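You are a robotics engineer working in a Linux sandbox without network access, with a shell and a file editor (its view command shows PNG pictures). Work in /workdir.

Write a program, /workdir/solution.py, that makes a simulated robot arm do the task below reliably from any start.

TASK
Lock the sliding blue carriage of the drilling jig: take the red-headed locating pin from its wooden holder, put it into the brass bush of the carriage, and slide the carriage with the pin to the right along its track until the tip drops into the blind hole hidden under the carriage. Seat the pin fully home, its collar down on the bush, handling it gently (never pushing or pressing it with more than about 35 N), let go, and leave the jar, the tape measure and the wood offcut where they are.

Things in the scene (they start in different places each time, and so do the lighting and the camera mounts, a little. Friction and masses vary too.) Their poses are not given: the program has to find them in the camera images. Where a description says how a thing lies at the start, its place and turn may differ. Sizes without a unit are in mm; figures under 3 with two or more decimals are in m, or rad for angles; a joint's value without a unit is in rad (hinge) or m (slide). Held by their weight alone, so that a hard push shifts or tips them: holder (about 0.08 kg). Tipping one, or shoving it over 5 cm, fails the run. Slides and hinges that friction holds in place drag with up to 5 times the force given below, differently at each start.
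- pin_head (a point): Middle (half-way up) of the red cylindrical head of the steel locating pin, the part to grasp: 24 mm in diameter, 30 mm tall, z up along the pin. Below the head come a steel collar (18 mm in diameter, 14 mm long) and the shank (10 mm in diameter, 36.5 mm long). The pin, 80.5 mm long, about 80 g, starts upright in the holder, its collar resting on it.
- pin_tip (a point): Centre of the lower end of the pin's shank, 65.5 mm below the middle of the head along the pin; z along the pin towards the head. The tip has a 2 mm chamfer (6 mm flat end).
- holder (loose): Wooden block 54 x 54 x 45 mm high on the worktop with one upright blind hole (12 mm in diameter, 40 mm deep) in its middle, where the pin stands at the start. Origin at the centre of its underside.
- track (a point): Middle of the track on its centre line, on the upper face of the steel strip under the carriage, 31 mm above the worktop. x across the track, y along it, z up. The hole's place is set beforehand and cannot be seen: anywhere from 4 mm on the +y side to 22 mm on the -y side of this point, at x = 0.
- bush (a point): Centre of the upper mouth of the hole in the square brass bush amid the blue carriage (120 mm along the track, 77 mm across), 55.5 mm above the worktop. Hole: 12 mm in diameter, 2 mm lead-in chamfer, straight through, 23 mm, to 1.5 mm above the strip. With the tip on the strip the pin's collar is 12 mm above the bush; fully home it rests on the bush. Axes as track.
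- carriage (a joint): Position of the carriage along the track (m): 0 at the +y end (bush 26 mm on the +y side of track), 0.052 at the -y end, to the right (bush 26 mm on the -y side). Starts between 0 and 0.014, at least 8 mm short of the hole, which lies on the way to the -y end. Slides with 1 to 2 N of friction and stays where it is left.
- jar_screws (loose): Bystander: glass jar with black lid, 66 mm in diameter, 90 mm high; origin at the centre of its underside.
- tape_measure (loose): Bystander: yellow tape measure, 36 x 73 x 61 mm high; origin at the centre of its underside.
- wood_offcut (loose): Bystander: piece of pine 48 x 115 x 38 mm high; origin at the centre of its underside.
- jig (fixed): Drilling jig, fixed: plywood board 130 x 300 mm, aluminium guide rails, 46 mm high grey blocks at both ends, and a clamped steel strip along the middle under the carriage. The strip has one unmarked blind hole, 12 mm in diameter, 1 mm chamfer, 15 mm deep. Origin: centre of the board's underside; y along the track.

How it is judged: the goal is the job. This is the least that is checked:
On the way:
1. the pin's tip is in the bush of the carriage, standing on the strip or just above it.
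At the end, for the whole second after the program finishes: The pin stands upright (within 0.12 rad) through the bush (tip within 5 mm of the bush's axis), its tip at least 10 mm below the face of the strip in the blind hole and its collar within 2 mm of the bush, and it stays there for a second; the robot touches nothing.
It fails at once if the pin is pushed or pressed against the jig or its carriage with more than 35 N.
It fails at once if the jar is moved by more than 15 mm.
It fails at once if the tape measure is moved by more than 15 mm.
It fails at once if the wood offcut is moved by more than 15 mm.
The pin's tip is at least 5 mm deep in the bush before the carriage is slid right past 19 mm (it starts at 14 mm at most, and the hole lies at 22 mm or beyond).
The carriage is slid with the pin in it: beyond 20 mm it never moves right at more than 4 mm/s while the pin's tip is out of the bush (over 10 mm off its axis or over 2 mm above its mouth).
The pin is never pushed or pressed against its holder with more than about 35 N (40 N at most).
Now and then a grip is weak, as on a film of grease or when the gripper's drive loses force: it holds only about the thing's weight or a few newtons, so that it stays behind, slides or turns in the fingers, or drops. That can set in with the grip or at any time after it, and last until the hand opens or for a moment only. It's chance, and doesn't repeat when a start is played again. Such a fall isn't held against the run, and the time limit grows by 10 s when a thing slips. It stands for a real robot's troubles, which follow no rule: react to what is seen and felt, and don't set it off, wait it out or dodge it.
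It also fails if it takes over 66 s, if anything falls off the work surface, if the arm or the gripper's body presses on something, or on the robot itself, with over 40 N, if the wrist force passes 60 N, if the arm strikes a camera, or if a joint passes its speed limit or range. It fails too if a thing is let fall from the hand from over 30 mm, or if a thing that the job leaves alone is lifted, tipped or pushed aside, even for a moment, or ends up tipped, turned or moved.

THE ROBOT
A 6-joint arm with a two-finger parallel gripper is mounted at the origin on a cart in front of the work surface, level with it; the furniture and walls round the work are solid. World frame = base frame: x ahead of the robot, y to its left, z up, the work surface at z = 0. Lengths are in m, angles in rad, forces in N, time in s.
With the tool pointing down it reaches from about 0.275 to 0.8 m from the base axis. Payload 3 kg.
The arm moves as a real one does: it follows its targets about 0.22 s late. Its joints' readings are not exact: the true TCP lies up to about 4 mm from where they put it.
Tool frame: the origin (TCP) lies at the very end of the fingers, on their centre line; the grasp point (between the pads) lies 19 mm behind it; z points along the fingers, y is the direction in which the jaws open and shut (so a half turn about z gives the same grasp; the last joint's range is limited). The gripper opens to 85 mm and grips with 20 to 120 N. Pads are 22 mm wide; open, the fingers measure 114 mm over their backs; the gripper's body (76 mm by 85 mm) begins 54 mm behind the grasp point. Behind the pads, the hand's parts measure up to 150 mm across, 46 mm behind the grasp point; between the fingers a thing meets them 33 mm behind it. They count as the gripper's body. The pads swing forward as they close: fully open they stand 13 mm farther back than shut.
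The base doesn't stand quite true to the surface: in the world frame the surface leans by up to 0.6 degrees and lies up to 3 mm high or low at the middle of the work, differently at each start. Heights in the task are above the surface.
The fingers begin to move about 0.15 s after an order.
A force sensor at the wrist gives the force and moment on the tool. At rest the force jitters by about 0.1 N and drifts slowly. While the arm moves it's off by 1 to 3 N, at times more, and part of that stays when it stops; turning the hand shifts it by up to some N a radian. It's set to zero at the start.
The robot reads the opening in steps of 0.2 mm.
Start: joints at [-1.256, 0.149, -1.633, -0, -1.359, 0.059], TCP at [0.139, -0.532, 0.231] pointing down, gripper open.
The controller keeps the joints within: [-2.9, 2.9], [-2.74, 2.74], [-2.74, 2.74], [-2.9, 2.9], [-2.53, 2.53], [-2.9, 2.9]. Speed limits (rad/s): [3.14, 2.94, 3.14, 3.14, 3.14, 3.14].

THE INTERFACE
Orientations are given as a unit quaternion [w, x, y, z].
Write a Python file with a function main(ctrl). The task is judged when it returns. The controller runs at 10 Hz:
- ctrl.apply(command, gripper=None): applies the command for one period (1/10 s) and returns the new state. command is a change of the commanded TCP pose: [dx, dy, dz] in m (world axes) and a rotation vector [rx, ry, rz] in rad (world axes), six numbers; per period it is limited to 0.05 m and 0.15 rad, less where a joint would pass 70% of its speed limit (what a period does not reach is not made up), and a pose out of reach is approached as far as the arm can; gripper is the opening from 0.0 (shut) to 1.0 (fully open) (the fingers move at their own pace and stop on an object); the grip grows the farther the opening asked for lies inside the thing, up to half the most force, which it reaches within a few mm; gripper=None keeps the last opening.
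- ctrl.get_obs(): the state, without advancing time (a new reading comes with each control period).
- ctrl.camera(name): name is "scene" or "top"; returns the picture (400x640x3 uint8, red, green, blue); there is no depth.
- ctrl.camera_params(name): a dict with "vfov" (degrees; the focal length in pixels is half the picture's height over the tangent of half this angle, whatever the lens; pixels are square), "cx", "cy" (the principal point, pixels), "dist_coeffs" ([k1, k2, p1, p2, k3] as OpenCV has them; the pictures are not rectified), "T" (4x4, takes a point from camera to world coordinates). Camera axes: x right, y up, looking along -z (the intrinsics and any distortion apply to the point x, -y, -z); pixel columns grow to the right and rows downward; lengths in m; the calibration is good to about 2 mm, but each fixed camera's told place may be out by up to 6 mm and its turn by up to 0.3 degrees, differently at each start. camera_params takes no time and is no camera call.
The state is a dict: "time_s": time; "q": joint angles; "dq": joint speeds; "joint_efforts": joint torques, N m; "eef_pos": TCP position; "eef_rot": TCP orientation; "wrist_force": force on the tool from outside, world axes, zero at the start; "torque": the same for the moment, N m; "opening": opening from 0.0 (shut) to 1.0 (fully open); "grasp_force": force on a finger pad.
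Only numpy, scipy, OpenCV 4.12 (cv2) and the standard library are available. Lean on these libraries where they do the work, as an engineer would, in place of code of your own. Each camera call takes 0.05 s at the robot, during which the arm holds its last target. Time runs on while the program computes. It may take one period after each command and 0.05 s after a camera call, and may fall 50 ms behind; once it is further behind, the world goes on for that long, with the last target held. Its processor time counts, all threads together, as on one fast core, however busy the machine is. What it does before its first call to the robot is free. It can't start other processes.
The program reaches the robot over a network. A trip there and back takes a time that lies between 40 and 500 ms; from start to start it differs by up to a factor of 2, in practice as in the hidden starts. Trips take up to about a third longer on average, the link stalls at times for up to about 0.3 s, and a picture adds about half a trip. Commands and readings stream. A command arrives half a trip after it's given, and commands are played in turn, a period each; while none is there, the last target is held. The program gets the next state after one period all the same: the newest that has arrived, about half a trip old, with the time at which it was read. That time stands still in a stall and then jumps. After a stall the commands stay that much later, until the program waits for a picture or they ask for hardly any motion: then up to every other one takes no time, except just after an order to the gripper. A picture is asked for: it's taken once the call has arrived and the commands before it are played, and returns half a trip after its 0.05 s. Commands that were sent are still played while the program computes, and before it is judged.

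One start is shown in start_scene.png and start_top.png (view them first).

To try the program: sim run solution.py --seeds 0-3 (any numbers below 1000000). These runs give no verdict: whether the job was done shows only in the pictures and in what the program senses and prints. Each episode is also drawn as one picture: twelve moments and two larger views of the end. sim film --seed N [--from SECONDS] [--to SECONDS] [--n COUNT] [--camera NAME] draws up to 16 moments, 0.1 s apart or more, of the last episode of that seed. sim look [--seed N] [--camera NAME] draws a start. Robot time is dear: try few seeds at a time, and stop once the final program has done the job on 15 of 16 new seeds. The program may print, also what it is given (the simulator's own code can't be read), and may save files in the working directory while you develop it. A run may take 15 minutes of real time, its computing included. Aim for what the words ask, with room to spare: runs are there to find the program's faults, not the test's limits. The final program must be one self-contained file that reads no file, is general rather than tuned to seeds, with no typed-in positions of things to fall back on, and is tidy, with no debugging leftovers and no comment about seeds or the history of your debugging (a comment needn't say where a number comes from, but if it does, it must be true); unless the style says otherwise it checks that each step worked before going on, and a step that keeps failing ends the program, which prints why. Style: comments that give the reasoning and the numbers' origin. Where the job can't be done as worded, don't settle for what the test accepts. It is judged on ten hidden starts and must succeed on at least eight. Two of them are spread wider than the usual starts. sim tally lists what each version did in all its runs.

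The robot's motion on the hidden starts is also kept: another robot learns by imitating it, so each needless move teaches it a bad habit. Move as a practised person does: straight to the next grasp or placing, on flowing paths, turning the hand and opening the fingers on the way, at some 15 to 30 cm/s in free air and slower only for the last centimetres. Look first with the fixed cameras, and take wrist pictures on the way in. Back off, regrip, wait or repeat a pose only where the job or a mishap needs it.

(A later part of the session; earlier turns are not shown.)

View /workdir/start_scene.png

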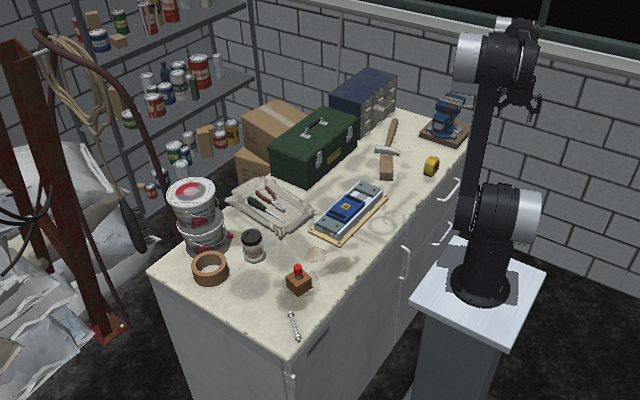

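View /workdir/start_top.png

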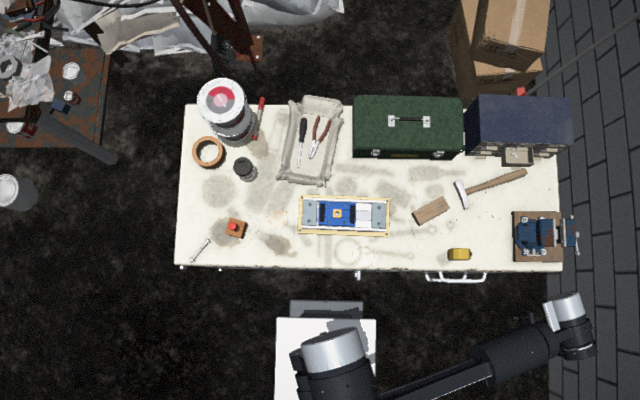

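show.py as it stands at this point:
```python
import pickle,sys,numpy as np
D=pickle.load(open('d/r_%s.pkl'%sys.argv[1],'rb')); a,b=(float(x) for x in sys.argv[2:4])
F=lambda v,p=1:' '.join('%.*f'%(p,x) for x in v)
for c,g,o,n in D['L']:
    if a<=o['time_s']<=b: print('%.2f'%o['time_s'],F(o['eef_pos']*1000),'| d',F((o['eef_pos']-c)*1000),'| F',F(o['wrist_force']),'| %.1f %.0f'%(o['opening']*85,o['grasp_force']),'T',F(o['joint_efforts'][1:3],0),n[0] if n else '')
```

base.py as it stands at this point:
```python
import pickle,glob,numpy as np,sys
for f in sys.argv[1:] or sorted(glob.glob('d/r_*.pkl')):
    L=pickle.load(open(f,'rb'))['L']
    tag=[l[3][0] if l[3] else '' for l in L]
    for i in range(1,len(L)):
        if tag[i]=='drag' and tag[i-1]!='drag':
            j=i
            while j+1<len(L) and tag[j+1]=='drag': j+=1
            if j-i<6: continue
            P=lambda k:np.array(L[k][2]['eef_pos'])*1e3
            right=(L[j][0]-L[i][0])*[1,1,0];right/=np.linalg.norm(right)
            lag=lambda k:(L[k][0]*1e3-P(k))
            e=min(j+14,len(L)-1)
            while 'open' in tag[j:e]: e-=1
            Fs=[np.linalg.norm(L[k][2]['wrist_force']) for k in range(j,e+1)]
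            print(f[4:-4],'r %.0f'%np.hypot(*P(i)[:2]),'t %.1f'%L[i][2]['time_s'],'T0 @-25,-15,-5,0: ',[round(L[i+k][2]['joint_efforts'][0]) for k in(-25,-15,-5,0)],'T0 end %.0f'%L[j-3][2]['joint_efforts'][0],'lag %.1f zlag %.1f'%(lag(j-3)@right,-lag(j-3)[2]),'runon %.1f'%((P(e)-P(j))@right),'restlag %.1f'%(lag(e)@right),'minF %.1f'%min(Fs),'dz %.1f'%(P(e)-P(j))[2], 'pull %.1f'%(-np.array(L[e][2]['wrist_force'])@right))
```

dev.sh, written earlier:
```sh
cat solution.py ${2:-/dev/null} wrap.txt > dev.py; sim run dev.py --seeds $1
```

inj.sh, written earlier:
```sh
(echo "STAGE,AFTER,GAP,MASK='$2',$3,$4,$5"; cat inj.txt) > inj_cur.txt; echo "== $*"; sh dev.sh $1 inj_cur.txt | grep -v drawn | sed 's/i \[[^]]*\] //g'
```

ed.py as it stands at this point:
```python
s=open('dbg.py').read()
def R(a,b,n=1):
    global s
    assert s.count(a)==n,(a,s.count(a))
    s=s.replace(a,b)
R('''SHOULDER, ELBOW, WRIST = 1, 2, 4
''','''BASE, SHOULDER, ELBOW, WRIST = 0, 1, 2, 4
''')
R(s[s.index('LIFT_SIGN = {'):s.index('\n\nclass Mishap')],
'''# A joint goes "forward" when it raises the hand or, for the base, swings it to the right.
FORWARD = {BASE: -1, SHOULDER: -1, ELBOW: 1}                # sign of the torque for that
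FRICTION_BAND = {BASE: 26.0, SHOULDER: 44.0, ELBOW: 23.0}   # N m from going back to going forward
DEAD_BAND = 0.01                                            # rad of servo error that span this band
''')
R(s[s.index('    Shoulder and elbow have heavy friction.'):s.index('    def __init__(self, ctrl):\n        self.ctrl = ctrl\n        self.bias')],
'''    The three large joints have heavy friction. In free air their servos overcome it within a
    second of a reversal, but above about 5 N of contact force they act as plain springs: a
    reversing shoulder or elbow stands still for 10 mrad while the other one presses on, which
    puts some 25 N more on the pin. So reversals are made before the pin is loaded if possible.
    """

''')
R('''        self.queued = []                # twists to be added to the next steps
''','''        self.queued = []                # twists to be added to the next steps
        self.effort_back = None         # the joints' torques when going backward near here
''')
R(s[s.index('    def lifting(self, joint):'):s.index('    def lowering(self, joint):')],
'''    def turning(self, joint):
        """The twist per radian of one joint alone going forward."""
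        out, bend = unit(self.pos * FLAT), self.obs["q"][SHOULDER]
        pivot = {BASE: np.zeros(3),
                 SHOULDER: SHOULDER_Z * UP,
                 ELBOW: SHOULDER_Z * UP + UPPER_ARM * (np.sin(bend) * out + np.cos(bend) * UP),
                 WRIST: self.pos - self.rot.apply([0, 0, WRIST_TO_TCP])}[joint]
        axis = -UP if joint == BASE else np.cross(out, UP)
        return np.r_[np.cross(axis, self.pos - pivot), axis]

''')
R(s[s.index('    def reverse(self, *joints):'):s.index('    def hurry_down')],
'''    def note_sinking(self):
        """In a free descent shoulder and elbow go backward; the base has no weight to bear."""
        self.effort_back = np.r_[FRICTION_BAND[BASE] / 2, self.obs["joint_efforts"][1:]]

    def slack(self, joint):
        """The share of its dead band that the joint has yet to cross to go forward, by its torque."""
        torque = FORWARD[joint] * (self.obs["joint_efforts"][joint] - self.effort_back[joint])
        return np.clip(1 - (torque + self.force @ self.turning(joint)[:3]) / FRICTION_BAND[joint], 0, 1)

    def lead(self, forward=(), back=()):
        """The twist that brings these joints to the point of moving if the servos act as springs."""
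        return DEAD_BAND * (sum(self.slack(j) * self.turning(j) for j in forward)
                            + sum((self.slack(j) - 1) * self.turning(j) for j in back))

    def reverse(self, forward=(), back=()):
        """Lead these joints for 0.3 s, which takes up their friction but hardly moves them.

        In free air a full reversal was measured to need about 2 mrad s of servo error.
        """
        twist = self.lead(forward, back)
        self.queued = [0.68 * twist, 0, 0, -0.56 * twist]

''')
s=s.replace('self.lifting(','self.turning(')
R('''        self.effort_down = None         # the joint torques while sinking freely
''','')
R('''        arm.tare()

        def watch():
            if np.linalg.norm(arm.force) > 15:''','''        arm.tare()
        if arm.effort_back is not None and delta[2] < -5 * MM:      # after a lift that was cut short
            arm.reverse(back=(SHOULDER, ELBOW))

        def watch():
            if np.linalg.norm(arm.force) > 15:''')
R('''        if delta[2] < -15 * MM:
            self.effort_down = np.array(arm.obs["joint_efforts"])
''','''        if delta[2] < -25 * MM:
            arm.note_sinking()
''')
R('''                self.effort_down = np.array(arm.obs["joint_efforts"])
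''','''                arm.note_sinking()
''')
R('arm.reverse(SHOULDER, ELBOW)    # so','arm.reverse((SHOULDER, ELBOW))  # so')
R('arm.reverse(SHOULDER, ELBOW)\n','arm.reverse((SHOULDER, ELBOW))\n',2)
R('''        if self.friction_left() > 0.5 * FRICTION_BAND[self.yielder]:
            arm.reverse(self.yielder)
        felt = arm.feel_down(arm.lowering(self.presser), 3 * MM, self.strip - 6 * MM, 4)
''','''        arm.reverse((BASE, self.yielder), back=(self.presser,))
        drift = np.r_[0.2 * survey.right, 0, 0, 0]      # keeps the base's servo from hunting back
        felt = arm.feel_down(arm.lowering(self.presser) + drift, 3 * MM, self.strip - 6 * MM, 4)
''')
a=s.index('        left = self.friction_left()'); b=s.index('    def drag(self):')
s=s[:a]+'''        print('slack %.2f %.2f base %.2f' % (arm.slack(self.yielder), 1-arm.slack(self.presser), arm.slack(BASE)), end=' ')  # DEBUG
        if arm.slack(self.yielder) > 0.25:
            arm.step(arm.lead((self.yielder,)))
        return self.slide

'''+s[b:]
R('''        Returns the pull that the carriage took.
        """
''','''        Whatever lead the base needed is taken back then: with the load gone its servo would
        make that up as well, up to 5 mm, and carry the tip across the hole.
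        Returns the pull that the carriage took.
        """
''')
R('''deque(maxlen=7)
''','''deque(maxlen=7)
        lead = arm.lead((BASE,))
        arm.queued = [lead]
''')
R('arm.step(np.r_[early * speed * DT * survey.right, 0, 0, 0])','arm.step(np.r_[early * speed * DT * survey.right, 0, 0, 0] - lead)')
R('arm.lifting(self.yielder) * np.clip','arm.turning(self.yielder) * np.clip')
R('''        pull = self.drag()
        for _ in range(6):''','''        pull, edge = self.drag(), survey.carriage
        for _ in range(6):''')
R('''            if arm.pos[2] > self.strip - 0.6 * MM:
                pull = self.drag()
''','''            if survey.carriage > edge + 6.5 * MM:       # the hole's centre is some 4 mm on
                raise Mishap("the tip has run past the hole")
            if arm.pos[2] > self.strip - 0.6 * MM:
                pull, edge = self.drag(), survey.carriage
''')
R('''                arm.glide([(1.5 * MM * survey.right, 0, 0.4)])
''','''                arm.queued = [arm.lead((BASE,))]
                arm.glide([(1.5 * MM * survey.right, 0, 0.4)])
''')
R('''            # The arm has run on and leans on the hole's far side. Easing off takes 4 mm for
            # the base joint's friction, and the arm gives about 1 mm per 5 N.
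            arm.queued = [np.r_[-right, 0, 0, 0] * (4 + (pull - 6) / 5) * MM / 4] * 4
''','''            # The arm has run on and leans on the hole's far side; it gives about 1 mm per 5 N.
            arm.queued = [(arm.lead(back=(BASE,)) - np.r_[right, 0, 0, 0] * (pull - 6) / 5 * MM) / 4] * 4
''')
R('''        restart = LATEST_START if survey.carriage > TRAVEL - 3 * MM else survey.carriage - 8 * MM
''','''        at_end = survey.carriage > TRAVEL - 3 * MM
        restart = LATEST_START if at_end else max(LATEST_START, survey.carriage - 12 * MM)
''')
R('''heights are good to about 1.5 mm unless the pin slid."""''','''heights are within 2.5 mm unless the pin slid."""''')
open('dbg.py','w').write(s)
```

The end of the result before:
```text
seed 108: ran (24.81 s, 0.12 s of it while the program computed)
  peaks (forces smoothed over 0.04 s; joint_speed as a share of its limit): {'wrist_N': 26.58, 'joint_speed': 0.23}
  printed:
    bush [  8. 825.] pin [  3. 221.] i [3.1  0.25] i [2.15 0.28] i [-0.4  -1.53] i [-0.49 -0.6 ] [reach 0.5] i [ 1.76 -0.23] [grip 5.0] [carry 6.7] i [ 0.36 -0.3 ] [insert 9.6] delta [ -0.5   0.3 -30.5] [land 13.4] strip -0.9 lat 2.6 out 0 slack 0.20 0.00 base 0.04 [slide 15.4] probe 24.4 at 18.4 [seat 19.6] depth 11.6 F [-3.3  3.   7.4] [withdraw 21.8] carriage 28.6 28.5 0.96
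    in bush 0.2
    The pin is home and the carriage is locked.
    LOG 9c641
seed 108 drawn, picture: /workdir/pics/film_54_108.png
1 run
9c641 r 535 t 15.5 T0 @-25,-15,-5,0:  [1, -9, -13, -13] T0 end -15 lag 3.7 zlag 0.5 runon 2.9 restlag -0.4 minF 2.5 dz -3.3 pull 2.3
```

```bash
cd /workdir && python3 show.py 9c641 13.2 22
```

```text
13.25 534.6 26.4 90.4 | d 0.1 -0.4 10.3 | F -0.1 -0.8 -0.8 | 22.6 59 T -2 7 hurry_down
13.37 534.5 26.4 86.4 | d 0.0 -0.4 6.7 | F 0.1 -0.2 -1.0 | 22.6 59 T -4 7 hurry_down
13.46 534.3 26.3 83.7 | d -1.5 2.0 0.7 | F -0.1 -0.3 -0.7 | 22.6 59 T -6 8 feel_down
13.55 534.3 26.3 82.0 | d -1.5 2.0 -0.6 | F -0.2 -0.1 -1.1 | 22.6 59 T -6 7 feel_down
13.65 534.4 26.3 81.1 | d -1.4 2.1 -1.3 | F 0.2 -0.2 -1.1 | 22.6 59 T -8 7 feel_down
13.77 534.6 26.4 80.8 | d -0.0 0.3 1.7 | F 0.1 -0.3 -0.9 | 22.6 59 T -24 7 feel_down
13.86 534.6 26.4 80.5 | d 0.0 0.3 1.7 | F -0.1 -0.1 -0.9 | 22.6 59 T -34 7 feel_down
13.95 534.6 26.4 80.2 | d 0.0 0.4 1.7 | F -0.1 -0.3 -1.0 | 22.6 59 T -40 7 feel_down
14.03 534.6 26.4 80.0 | d 0.1 0.5 1.8 | F 0.1 -0.2 -0.7 | 22.6 59 T -36 7 feel_down
14.16 534.6 26.4 79.6 | d 0.0 0.5 1.7 | F -0.1 -0.3 -0.7 | 22.6 59 T -35 7 feel_down
14.23 534.6 26.4 79.4 | d 0.1 0.6 1.8 | F -0.0 -0.4 -0.8 | 22.6 59 T -35 7 feel_down
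14.36 534.6 26.4 79.0 | d 0.1 0.7 1.7 | F -0.0 -0.3 -0.7 | 22.6 59 T -35 7 feel_down
14.46 534.5 26.4 78.7 | d 0.0 0.7 1.7 | F 0.2 -0.7 -0.7 | 22.6 59 T -35 7 feel_down
14.56 534.6 26.0 78.4 | d 0.1 0.4 1.8 | F 0.2 -0.8 -0.6 | 22.6 59 T -35 7 feel_down
14.65 534.6 26.0 78.2 | d 0.1 0.4 1.8 | F 0.0 -0.4 -1.0 | 22.6 59 T -35 7 feel_down
14.77 534.5 25.9 77.8 | d 0.1 0.5 1.7 | F 0.2 0.0 -0.9 | 22.6 59 T -36 7 feel_down
14.87 534.6 25.3 77.6 | d 0.2 -0.1 1.8 | F -0.0 1.1 -0.3 | 22.6 59 T -36 7 feel_down
14.96 534.6 25.2 77.4 | d 0.3 -0.1 1.9 | F -0.3 2.0 0.4 | 22.6 59 T -36 6 feel_down
15.05 534.6 25.2 77.1 | d 0.3 -0.1 1.9 | F -0.5 2.2 0.4 | 22.6 59 T -36 6 feel_down
15.16 534.6 25.2 76.8 | d 0.3 -0.1 1.9 | F -0.2 2.4 1.0 | 22.6 59 T -36 6 feel_down
15.27 534.5 25.1 76.4 | d 0.2 -0.0 1.8 | F -0.2 2.6 1.0 | 22.6 59 T -36 6 feel_down
15.37 534.6 25.1 76.3 | d 0.3 -0.0 2.0 | F -0.9 2.4 5.8 | 22.6 59 T -35 5 feel_down
15.47 534.7 25.0 76.2 | d 0.4 0.4 2.0 | F -1.7 2.4 9.6 | 22.6 59 T -35 4 drag
15.55 534.7 25.0 76.1 | d 0.5 1.0 1.9 | F -2.3 2.2 12.9 | 22.6 60 T -35 3 drag
15.66 534.8 24.9 76.1 | d 0.6 1.8 1.9 | F -3.3 2.4 16.9 | 22.6 60 T -35 2 drag
15.76 534.9 24.8 76.0 | d 0.7 2.5 1.8 | F -3.9 3.2 19.6 | 22.6 60 T -36 1 drag
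15.86 535.0 24.5 76.0 | d 0.9 3.2 1.7 | F -3.9 4.9 20.8 | 22.6 61 T -36 0 drag
15.96 535.1 24.2 76.0 | d 1.0 3.8 1.5 | F -4.3 7.3 22.0 | 22.6 61 T -37 -0 drag
16.06 535.2 23.7 75.9 | d 1.1 4.1 1.4 | F -4.0 8.1 22.8 | 22.6 61 T -39 -1 drag
16.17 535.2 22.9 75.9 | d 1.2 4.2 1.2 | F -4.0 8.6 24.5 | 22.6 61 T -41 -1 drag
16.24 535.2 22.2 75.9 | d 1.0 3.6 0.9 | F -3.8 8.0 23.4 | 22.6 61 T -39 -1 drag
16.32 535.0 21.5 75.9 | d 0.7 2.8 0.8 | F -2.8 7.4 20.1 | 22.6 61 T -38 0 drag
16.43 534.9 20.4 75.9 | d 0.7 2.1 0.7 | F -3.1 7.8 18.8 | 22.6 61 T -39 1 drag
16.57 534.8 19.5 76.0 | d 0.6 1.8 0.6 | F -2.7 7.0 16.9 | 22.6 61 T -40 1 drag
16.64 534.7 19.3 76.0 | d 0.6 2.4 0.6 | F -2.4 6.9 15.6 | 22.6 60 T -41 1 drag
16.77 534.7 18.9 76.0 | d 0.5 3.0 0.6 | F -1.9 6.6 14.4 | 22.6 60 T -42 2 drag
16.86 534.7 18.6 76.0 | d 0.6 3.5 0.6 | F -3.0 7.2 14.7 | 22.6 60 T -42 2 drag
16.96 534.6 18.0 76.0 | d 0.6 3.8 0.6 | F -2.6 6.8 14.1 | 22.6 60 T -42 2 drag
17.07 534.6 17.2 76.0 | d 0.6 3.9 0.6 | F -2.1 6.7 13.2 | 22.6 60 T -42 2 drag
17.16 534.5 16.3 76.0 | d 0.6 4.0 0.6 | F -1.8 6.6 13.4 | 22.6 60 T -42 2 drag
17.23 534.4 15.7 76.0 | d 0.6 4.2 0.6 | F -1.7 6.4 13.0 | 22.6 60 T -42 2 drag
17.36 534.3 14.6 76.0 | d 0.6 4.0 0.6 | F -1.5 6.5 12.9 | 22.6 60 T -42 2 drag
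17.46 534.3 13.6 76.0 | d 0.6 4.0 0.6 | F -1.3 6.4 12.9 | 22.6 60 T -42 2 drag
17.56 534.2 12.7 76.0 | d 0.6 4.0 0.6 | F -1.3 6.5 12.8 | 22.6 60 T -42 2 drag
17.65 534.1 11.9 76.0 | d 0.6 4.0 0.6 | F -1.3 6.6 12.6 | 22.6 60 T -42 2 drag
17.77 534.1 10.8 76.0 | d 0.6 3.8 0.6 | F -2.4 6.3 13.5 | 22.6 60 T -42 2 drag
17.86 534.1 10.0 76.0 | d 0.6 3.9 0.6 | F -2.3 6.5 13.5 | 22.6 60 T -42 2 drag
17.97 533.9 9.0 75.9 | d 0.6 3.8 0.5 | F -2.0 6.1 12.9 | 22.6 60 T -42 3 drag
18.07 533.8 8.0 75.9 | d 0.5 3.7 0.5 | F -2.3 5.6 12.5 | 22.6 60 T -43 3 drag
18.15 533.7 7.2 75.8 | d 0.5 3.8 0.4 | F -1.7 5.1 11.6 | 22.6 60 T -43 3 drag
18.26 533.5 6.1 75.6 | d 0.3 3.6 0.2 | F -1.3 4.2 6.4 | 22.6 59 T -44 4 drag
18.37 533.1 4.9 74.9 | d -0.1 2.5 -0.5 | F 0.5 2.8 1.1 | 22.6 59 T -48 7 drag
18.45 533.0 4.0 74.8 | d -0.1 1.6 -0.2 | F 0.1 2.4 0.9 | 22.6 59 T -51 6 feel_down
18.55 533.0 3.1 74.9 | d -0.1 0.7 0.4 | F -0.4 2.5 -1.8 | 22.6 59 T -52 6 feel_down
18.67 532.9 2.3 75.2 | d -0.2 -0.1 1.2 | F 0.5 2.5 -2.5 | 22.6 59 T -50 8 feel_down
18.77 532.8 2.0 75.4 | d -0.3 -0.4 1.8 | F 0.4 2.6 -2.4 | 22.6 59 T -50 7 feel_down
18.86 532.9 2.0 75.3 | d -0.1 -0.4 2.2 | F -0.9 2.8 0.0 | 22.6 59 T -49 7 feel_down
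18.96 532.9 2.0 75.2 | d -0.0 -0.4 2.5 | F -1.2 2.6 0.9 | 22.6 59 T -49 7 feel_down
19.07 533.0 2.0 74.7 | d 0.1 -0.4 2.5 | F -1.2 2.7 1.1 | 22.6 59 T -48 7 feel_down
19.16 533.1 2.0 74.3 | d 0.2 -0.4 2.6 | F -1.1 2.8 1.0 | 22.6 59 T -48 7 feel_down
19.27 533.1 2.0 73.9 | d 0.2 -0.4 2.5 | F -1.4 2.8 1.2 | 22.6 59 T -47 7 feel_down
19.37 533.0 2.0 73.3 | d 0.1 -0.4 2.5 | F -1.4 2.6 0.6 | 22.6 59 T -47 7 feel_down
19.46 533.0 2.0 72.9 | d 0.2 -0.4 2.5 | F -1.5 2.8 0.3 | 22.6 59 T -46 7 feel_down
19.57 533.0 2.0 72.5 | d 0.2 -0.4 2.5 | F -1.2 2.4 0.6 | 22.6 59 T -46 7 feel_down
19.63 533.0 2.0 72.2 | d 0.2 -0.4 2.6 | F -1.3 2.5 0.2 | 22.6 59 T -45 7 feel_down
19.76 532.9 2.0 71.6 | d 0.2 -0.4 2.6 | F -1.4 2.4 0.0 | 22.6 59 T -45 7 feel_down
19.85 532.9 2.0 71.2 | d 0.2 -0.4 2.9 | F -1.5 2.5 0.2 | 22.6 59 T -44 7 feel_down
19.96 532.9 2.0 70.7 | d 0.2 -0.4 3.0 | F -1.5 2.4 -0.0 | 22.6 59 T -44 7 feel_down
20.07 532.9 2.0 70.2 | d 0.2 -0.4 3.1 | F -1.5 2.5 -0.0 | 22.6 59 T -43 7 feel_down
20.16 532.8 2.0 69.7 | d 0.2 -0.4 3.1 | F -1.6 2.5 0.2 | 22.6 59 T -42 7 feel_down
20.25 532.8 2.0 69.1 | d 0.2 -0.4 3.2 | F -1.8 2.6 -0.1 | 22.6 59 T -41 7 feel_down
20.36 532.8 2.0 68.5 | d 0.2 -0.4 3.2 | F -1.7 2.7 -0.2 | 22.6 59 T -41 7 feel_down
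20.46 532.7 2.0 67.9 | d 0.2 -0.4 3.2 | F -1.6 2.8 -0.2 | 22.6 59 T -40 7 feel_down
20.56 532.7 2.0 67.3 | d 0.2 -0.4 3.2 | F -1.6 2.7 0.2 | 22.6 59 T -39 7 feel_down
20.67 532.7 2.0 66.7 | d 0.2 -0.4 2.8 | F -1.6 2.8 0.3 | 22.6 59 T -38 7 feel_down
20.76 532.7 2.0 66.2 | d 0.2 -0.4 2.5 | F -1.6 3.1 0.5 | 22.6 59 T -37 7 feel_down
20.86 532.6 2.0 65.6 | d 0.2 -0.4 2.2 | F -1.6 3.0 0.2 | 22.6 59 T -36 7 feel_down
20.96 532.6 1.9 65.1 | d 0.2 -0.5 2.0 | F -1.6 3.1 0.3 | 22.6 59 T -35 7 feel_down
21.06 532.6 2.0 64.8 | d 0.2 -0.4 1.9 | F -1.4 3.0 0.4 | 22.6 59 T -34 7 feel_down
21.15 532.6 2.0 64.5 | d 0.2 -0.4 1.9 | F -1.7 3.0 0.4 | 22.6 59 T -32 7 feel_down
21.27 532.6 2.0 64.4 | d 0.3 -0.4 2.0 | F -2.4 2.9 3.7 | 22.6 59 T -31 6 feel_down
21.35 532.7 2.0 64.3 | d 0.3 -0.4 2.0 | F -3.3 2.9 6.5 | 22.6 60 T -30 6 feel_down
21.44 532.7 2.0 64.2 | d 0.3 -0.4 2.0 | F -3.9 2.5 9.6 | 22.6 60 T -30 5 open
21.55 532.7 1.9 64.1 | d 0.4 -0.5 1.9 | F -4.7 2.6 13.0 | 22.6 60 T -30 4 open
21.66 532.8 2.0 64.1 | d 0.4 -0.4 1.8 | F -5.6 2.5 16.0 | 22.6 60 T -30 3 open
21.76 533.1 1.9 63.7 | d 0.7 -0.5 1.5 | F 0.5 -0.4 0.9 | 28.4 0 T -30 6 open
21.85 533.2 2.0 63.2 | d 0.8 -0.4 0.5 | F -0.2 -0.3 0.1 | 42.0 0 T -29 7 withdraw
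21.93 533.1 1.9 63.2 | d 0.7 -0.5 -2.6 | F -0.0 -0.3 -0.0 | 53.8 0 T -28 7 withdraw
```

```bash
cd /workdir && sed -i 's/if arm.slack(self.yielder) > 0.25:/if arm.slack(self.yielder) > 0.1:/' dbg.py && sh inj.sh 108 drag 22 24 0 && python3 base.py d/r_9c641.pkl; sh dev.sh 6,105 | grep -v drawn | sed 's/i \[[^]]*\] //g'
```

```text
== 108 drag 22 24 0
seed 108: ran (49.89 s, 0.17 s of it while the program computed)
  peaks (forces smoothed over 0.04 s; joint_speed as a share of its limit): {'wrist_N': 21.42, 'joint_speed': 0.37}
  printed:
    bush [  8. 825.] pin [  3. 221.] [reach 0.5] [grip 5.0] [carry 6.7] [insert 9.6] delta [ -0.5   0.3 -30.5] [land 13.4] strip -0.9 lat 2.6 out 0 slack 0.20 0.00 base 0.04 [slide 15.5] Recovering: the grip has gone weak.
    [take_stock 17.1] carriage 14.1 16.5 0.97
    in bush 14.8
    [grip 18.0] [resume 20.0] [land 20.0] strip -0.0 lat 1.4 out 0 slack 0.03 0.00 base 0.21 [slide 20.7] <INJ 21.2> Recovering: the grip has gone weak.
    [take_stock 21.6] carriage 17.5 21.0 0.97
    in bush 15.5
    [grip 23.7] [resume 25.7] [land 27.6] strip 0.0 lat 0.9 out 0 slack 0.79 0.00 base 0.04 [slide 30.3] Recovering: the grip has gone weak.
    [take_stock 31.7] carriage 16.8 25.0 0.97
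    in bush 9.8
    [grip 33.8] [resume 35.8] [land 37.9] strip 1.6 lat 0.5 out 0 slack 0.90 0.00 base 0.04 [slide 40.1] probe 22.5 at 41.9 [seat 44.0] depth 11.5 F [-7.4  3.4  9.8] [withdraw 46.2] carriage 26.3 29.5 0.96
    in bush 1.0
    The pin is home and the carriage is locked.
    LOG 9c641
1 run
9c641 r 535 t 15.6 T0 @-25,-15,-5,0:  [2, -8, -13, -13] T0 end -16 lag 3.9 zlag 0.5 runon 1.1 restlag 2.5 minF 2.8 dz -0.3 pull 2.1
9c641 r 533 t 20.8 T0 @-25,-15,-5,0:  [-5, 11, 8, -6] T0 end -14 lag 5.8 zlag 2.6 runon 0.9 restlag 6.1 minF 12.9 dz -0.1 pull 5.3
9c641 r 534 t 30.4 T0 @-25,-15,-5,0:  [7, -12, -12, -12] T0 end -15 lag 4.2 zlag -2.6 runon 1.0 restlag 1.5 minF 3.0 dz -0.1 pull 2.7
9c641 r 535 t 40.1 T0 @-25,-15,-5,0:  [13, -9, -12, -12] T0 end -15 lag 4.1 zlag -3.1 runon 2.8 restlag -0.1 minF 2.5 dz 0.4 pull 2.4
seed 6: ran (25.34 s, 0.12 s of it while the program computed)
  peaks (forces smoothed over 0.04 s; joint_speed as a share of its limit): {'wrist_N': 24.71, 'joint_speed': 0.24}
  printed:
    bush [8.] pin [  4. 240.] [reach 0.5] [grip 5.3] [carry 7.0] [insert 10.2] delta [ -1.1   0.1 -30.5] [land 14.0] strip -0.1 lat 1.2 out 0 slack 0.34 0.00 base 0.06 [slide 16.1] probe 30.3 at 18.9 [seat 20.1] depth 11.7 F [-3.3  8.7 11.2] [withdraw 22.3] carriage 34.9 34.0 0.96
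    in bush 1.6
    The pin is home and the carriage is locked.
    LOG 75086
seed 105: ran (26.44 s, 0.12 s of it while the program computed)
  peaks (forces smoothed over 0.04 s; joint_speed as a share of its limit): {'wrist_N': 17.41, 'joint_speed': 0.24}
  printed:
    bush [18.] pin [  4. 205.] [reach 0.4] [grip 5.0] [carry 6.8] [insert 9.9] delta [ -1.3  -0.9 -29.8] [land 13.7] strip -0.7 lat 1.3 out 0 slack 0.52 0.00 base 0.00 [slide 15.7] probe 37.9 at 19.9 [seat 21.3] depth 11.7 F [-3.6  3.8  8.5] [withdraw 23.5] carriage 42.3 41.0 0.93
    in bush 1.8
    The pin is home and the carriage is locked.
    LOG 29356
2 run
```

```bash
cd /workdir && grep -v '# DEBUG' dbg.py > solution.py && diff <(grep -v '# DEBUG' dbg_v18.py.bak) solution.py | grep '^[>]' | cut -c3- ; awk 'length>112' solution.py; sim run solution.py --seeds 200-203 | grep -v drawn
```

```text
BASE, SHOULDER, ELBOW, WRIST = 0, 1, 2, 4
# A joint goes "forward" when it raises the hand or, for the base, swings it to the right.
FORWARD = {BASE: -1, SHOULDER: -1, ELBOW: 1}                # sign of the torque for that
FRICTION_BAND = {BASE: 26.0, SHOULDER: 44.0, ELBOW: 23.0}   # N m from going back to going forward
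DEAD_BAND = 0.01                                            # rad of servo error that span this band
    The three large joints have heavy friction. In free air their servos overcome it within a
    second of a reversal, but above about 5 N of contact force they act as plain springs: a
    reversing shoulder or elbow stands still for 10 mrad while the other one presses on, which
    puts some 25 N more on the pin. So reversals are made before the pin is loaded if possible.
        self.effort_back = None         # the joints' torques when going backward near here
    def turning(self, joint):
        """The twist per radian of one joint alone going forward."""
        pivot = {BASE: np.zeros(3),
                 SHOULDER: SHOULDER_Z * UP,
        axis = -UP if joint == BASE else np.cross(out, UP)
        twists = np.array([self.turning(joint), self.turning(WRIST)])
    def note_sinking(self):
        """In a free descent shoulder and elbow go backward; the base has no weight to bear."""
        self.effort_back = np.r_[FRICTION_BAND[BASE] / 2, self.obs["joint_efforts"][1:]]

    def slack(self, joint):
        """The share of its dead band that the joint has yet to cross to go forward, by its torque."""
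        torque = FORWARD[joint] * (self.obs["joint_efforts"][joint] - self.effort_back[joint])
        return np.clip(1 - (torque + self.force @ self.turning(joint)[:3]) / FRICTION_BAND[joint], 0, 1)

    def lead(self, forward=(), back=()):
        """The twist that brings these joints to the point of moving if the servos act as springs."""
        return DEAD_BAND * (sum(self.slack(j) * self.turning(j) for j in forward)
                            + sum((self.slack(j) - 1) * self.turning(j) for j in back))
    def reverse(self, forward=(), back=()):
        """Lead these joints for 0.3 s, which takes up their friction but hardly moves them.

        In free air a full reversal was measured to need about 2 mrad s of servo error.
        twist = self.lead(forward, back)
        self.queued = [0.68 * twist, 0, 0, -0.56 * twist]
        if arm.effort_back is not None and delta[2] < -5 * MM:      # after a lift that was cut short
            arm.reverse(back=(SHOULDER, ELBOW))
        if delta[2] < -25 * MM:
            arm.note_sinking()
        arm.reverse((SHOULDER, ELBOW))  # so that both start together and the pin rises straight
        """How far above a face to slow down; heights are within 2.5 mm unless the pin slid."""
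                arm.note_sinking()
            arm.reverse((SHOULDER, ELBOW))
        arm.reverse((BASE, self.yielder), back=(self.presser,))
        drift = np.r_[0.2 * survey.right, 0, 0, 0]      # keeps the base's servo from hunting back
        felt = arm.feel_down(arm.lowering(self.presser) + drift, 3 * MM, self.strip - 6 * MM, 4)
        if arm.slack(self.yielder) > 0.1:
            arm.step(arm.lead((self.yielder,)))
        Whatever lead the base needed is taken back then: with the load gone its servo would
        make that up as well, up to 5 mm, and carry the tip across the hole.
        lead = arm.lead((BASE,))
        arm.queued = [lead]
                arm.step(np.r_[early * speed * DT * survey.right, 0, 0, 0] - lead)
            relief = arm.turning(self.yielder) * np.clip(5e-5 * (fz - 17), 0, 6e-4)
        pull, edge = self.drag(), survey.carriage
            if survey.carriage > edge + 6.5 * MM:       # the hole's centre is some 4 mm on
                raise Mishap("the tip has run past the hole")
                pull, edge = self.drag(), survey.carriage
                arm.queued = [arm.lead((BASE,))]
            # The arm has run on and leans on the hole's far side; it gives about 1 mm per 5 N.
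            arm.queued = [(arm.lead(back=(BASE,)) - np.r_[right, 0, 0, 0] * (pull - 6) / 5 * MM) / 4] * 4
        at_end = survey.carriage > TRAVEL - 3 * MM
        restart = LATEST_START if at_end else max(LATEST_START, survey.carriage - 12 * MM)
            arm.reverse((SHOULDER, ELBOW))
seed 200: ran (25.98 s, 0.07 s of it while the program computed)
  peaks (forces smoothed over 0.04 s; joint_speed as a share of its limit): {'wrist_N': 23.23, 'joint_speed': 0.23}
  printed:
    The pin is home and the carriage is locked.
seed 201: ran (26.07 s, 0.05 s of it while the program computed)
  peaks (forces smoothed over 0.04 s; joint_speed as a share of its limit): {'wrist_N': 19.91, 'joint_speed': 0.24}
  printed:
    The pin is home and the carriage is locked.
seed 202: ran (27.57 s)
  peaks (forces smoothed over 0.04 s; joint_speed as a share of its limit): {'wrist_N': 25.81, 'joint_speed': 0.22}
  printed:
    The pin is home and the carriage is locked.
seed 203: ran (26.28 s)
  peaks (forces smoothed over 0.04 s; joint_speed as a share of its limit): {'wrist_N': 22.06, 'joint_speed': 0.25}
  printed:
    The pin is home and the carriage is locked.
4 run
```

```bash
cd /workdir && sim run solution.py --seeds 204-209 | grep -v drawn
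```

```text
seed 204: ran (26.12 s, 0.05 s of it while the program computed)
  peaks (forces smoothed over 0.04 s; joint_speed as a share of its limit): {'wrist_N': 24.17, 'joint_speed': 0.25}
  printed:
    The pin is home and the carriage is locked.
seed 205: ran (23.9 s, 0.05 s of it while the program computed)
  peaks (forces smoothed over 0.04 s; joint_speed as a share of its limit): {'wrist_N': 23.47, 'joint_speed': 0.24}
  printed:
    The pin is home and the carriage is locked.
seed 206: ran (27.06 s, 0.05 s of it while the program computed)
  peaks (forces smoothed over 0.04 s; joint_speed as a share of its limit): {'wrist_N': 23.48, 'joint_speed': 0.24}
  printed:
    The pin is home and the carriage is locked.
seed 207: ran (24.56 s)
  peaks (forces smoothed over 0.04 s; joint_speed as a share of its limit): {'wrist_N': 19.62, 'joint_speed': 0.25}
  printed:
    The pin is home and the carriage is locked.
seed 208: ran (24.39 s)
  peaks (forces smoothed over 0.04 s; joint_speed as a share of its limit): {'wrist_N': 19.03, 'joint_speed': 0.26}
  printed:
    The pin is home and the carriage is locked.
seed 209: ran (24.54 s, 0.05 s of it while the program computed)
  peaks (forces smoothed over 0.04 s; joint_speed as a share of its limit): {'wrist_N': 24.32, 'joint_speed': 0.24}
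  printed:
    The pin is home and the carriage is locked.
6 run
```

```bash
cd /workdir && sim run solution.py --seeds 210-215 | grep -v drawn; sim tally | tail -6
```

```text
seed 210: ran (23.89 s, 0.12 s of it while the program computed)
  peaks (forces smoothed over 0.04 s; joint_speed as a share of its limit): {'wrist_N': 18.84, 'joint_speed': 0.29}
  printed:
    The pin is home and the carriage is locked.
seed 211: ran (17.01 s, 0.07 s of it while the program computed)
  peaks (forces smoothed over 0.04 s; joint_speed as a share of its limit): {'wrist_N': 14.31, 'joint_speed': 0.24}
  printed:
    Recovering: the strip is not felt where it should be.
    Stopped: the pin stands neither in the bush nor in its holder.
seed 212: ran (26.58 s, 0.05 s of it while the program computed)
  peaks (forces smoothed over 0.04 s; joint_speed as a share of its limit): {'wrist_N': 22.79, 'joint_speed': 0.26}
  printed:
    The pin is home and the carriage is locked.
seed 213: ran (25.58 s, 0.07 s of it while the program computed)
  peaks (forces smoothed over 0.04 s; joint_speed as a share of its limit): {'wrist_N': 23.23, 'joint_speed': 0.25}
  printed:
    The pin is home and the carriage is locked.
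seed 214: ran (33.32 s, 0.19 s of it while the program computed)
  peaks (forces smoothed over 0.04 s; joint_speed as a share of its limit): {'wrist_N': 17.25, 'joint_speed': 0.24}
  printed:
    Recovering: the grip has gone weak.
    Recovering: the grip has gone weak.
    The pin is home and the carriage is locked.
seed 215: ran (27.77 s, 0.06 s of it while the program computed)
  peaks (forces smoothed over 0.04 s; joint_speed as a share of its limit): {'wrist_N': 24.02, 'joint_speed': 0.28}
  printed:
    The pin is home and the carriage is locked.
6 run
version 18, solution.py: 12 runs, on seeds 100-111; peak wrist force 29 N, highest fall 12 mm, largest shift of a thing to be left alone 15 mm
version 19, dev.py: 2 runs, on seeds 108; peak wrist force 26 N, highest fall 1 mm, largest shift of a thing to be left alone 1 mm
version 20, dev.py: 1 runs, on seeds 108; peak wrist force 27 N, highest fall 0 mm, largest shift of a thing to be left alone 2 mm
version 21, dev.py: 1 runs, on seeds 108; peak wrist force 21 N, highest fall 0 mm, largest shift of a thing to be left alone 2 mm
version 22, dev.py: 2 runs, on seeds 6,105; peak wrist force 25 N, highest fall 0 mm, largest shift of a thing to be left alone 0 mm
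version 23, solution.py as it stands: 16 runs, on seeds 200-215; peak wrist force 26 N, highest fall 44 mm, largest shift of a thing to be left alone 1 mm
```

```bash
cd /workdir && sim film --seed 211 --from 9 --to 17 --n 16 --camera scene; ls -t pics | head -8
```

```text
picture: /workdir/pics/part_9_211.png
part_9_211.png
film_73_215.png
film_73_214.png
film_73_213.png
film_73_212.png
film_73_211.png
film_73_210.png
film_67_209.png
```

View /workdir/pics/film_73_211.png

View /workdir/pics/part_9_211.png

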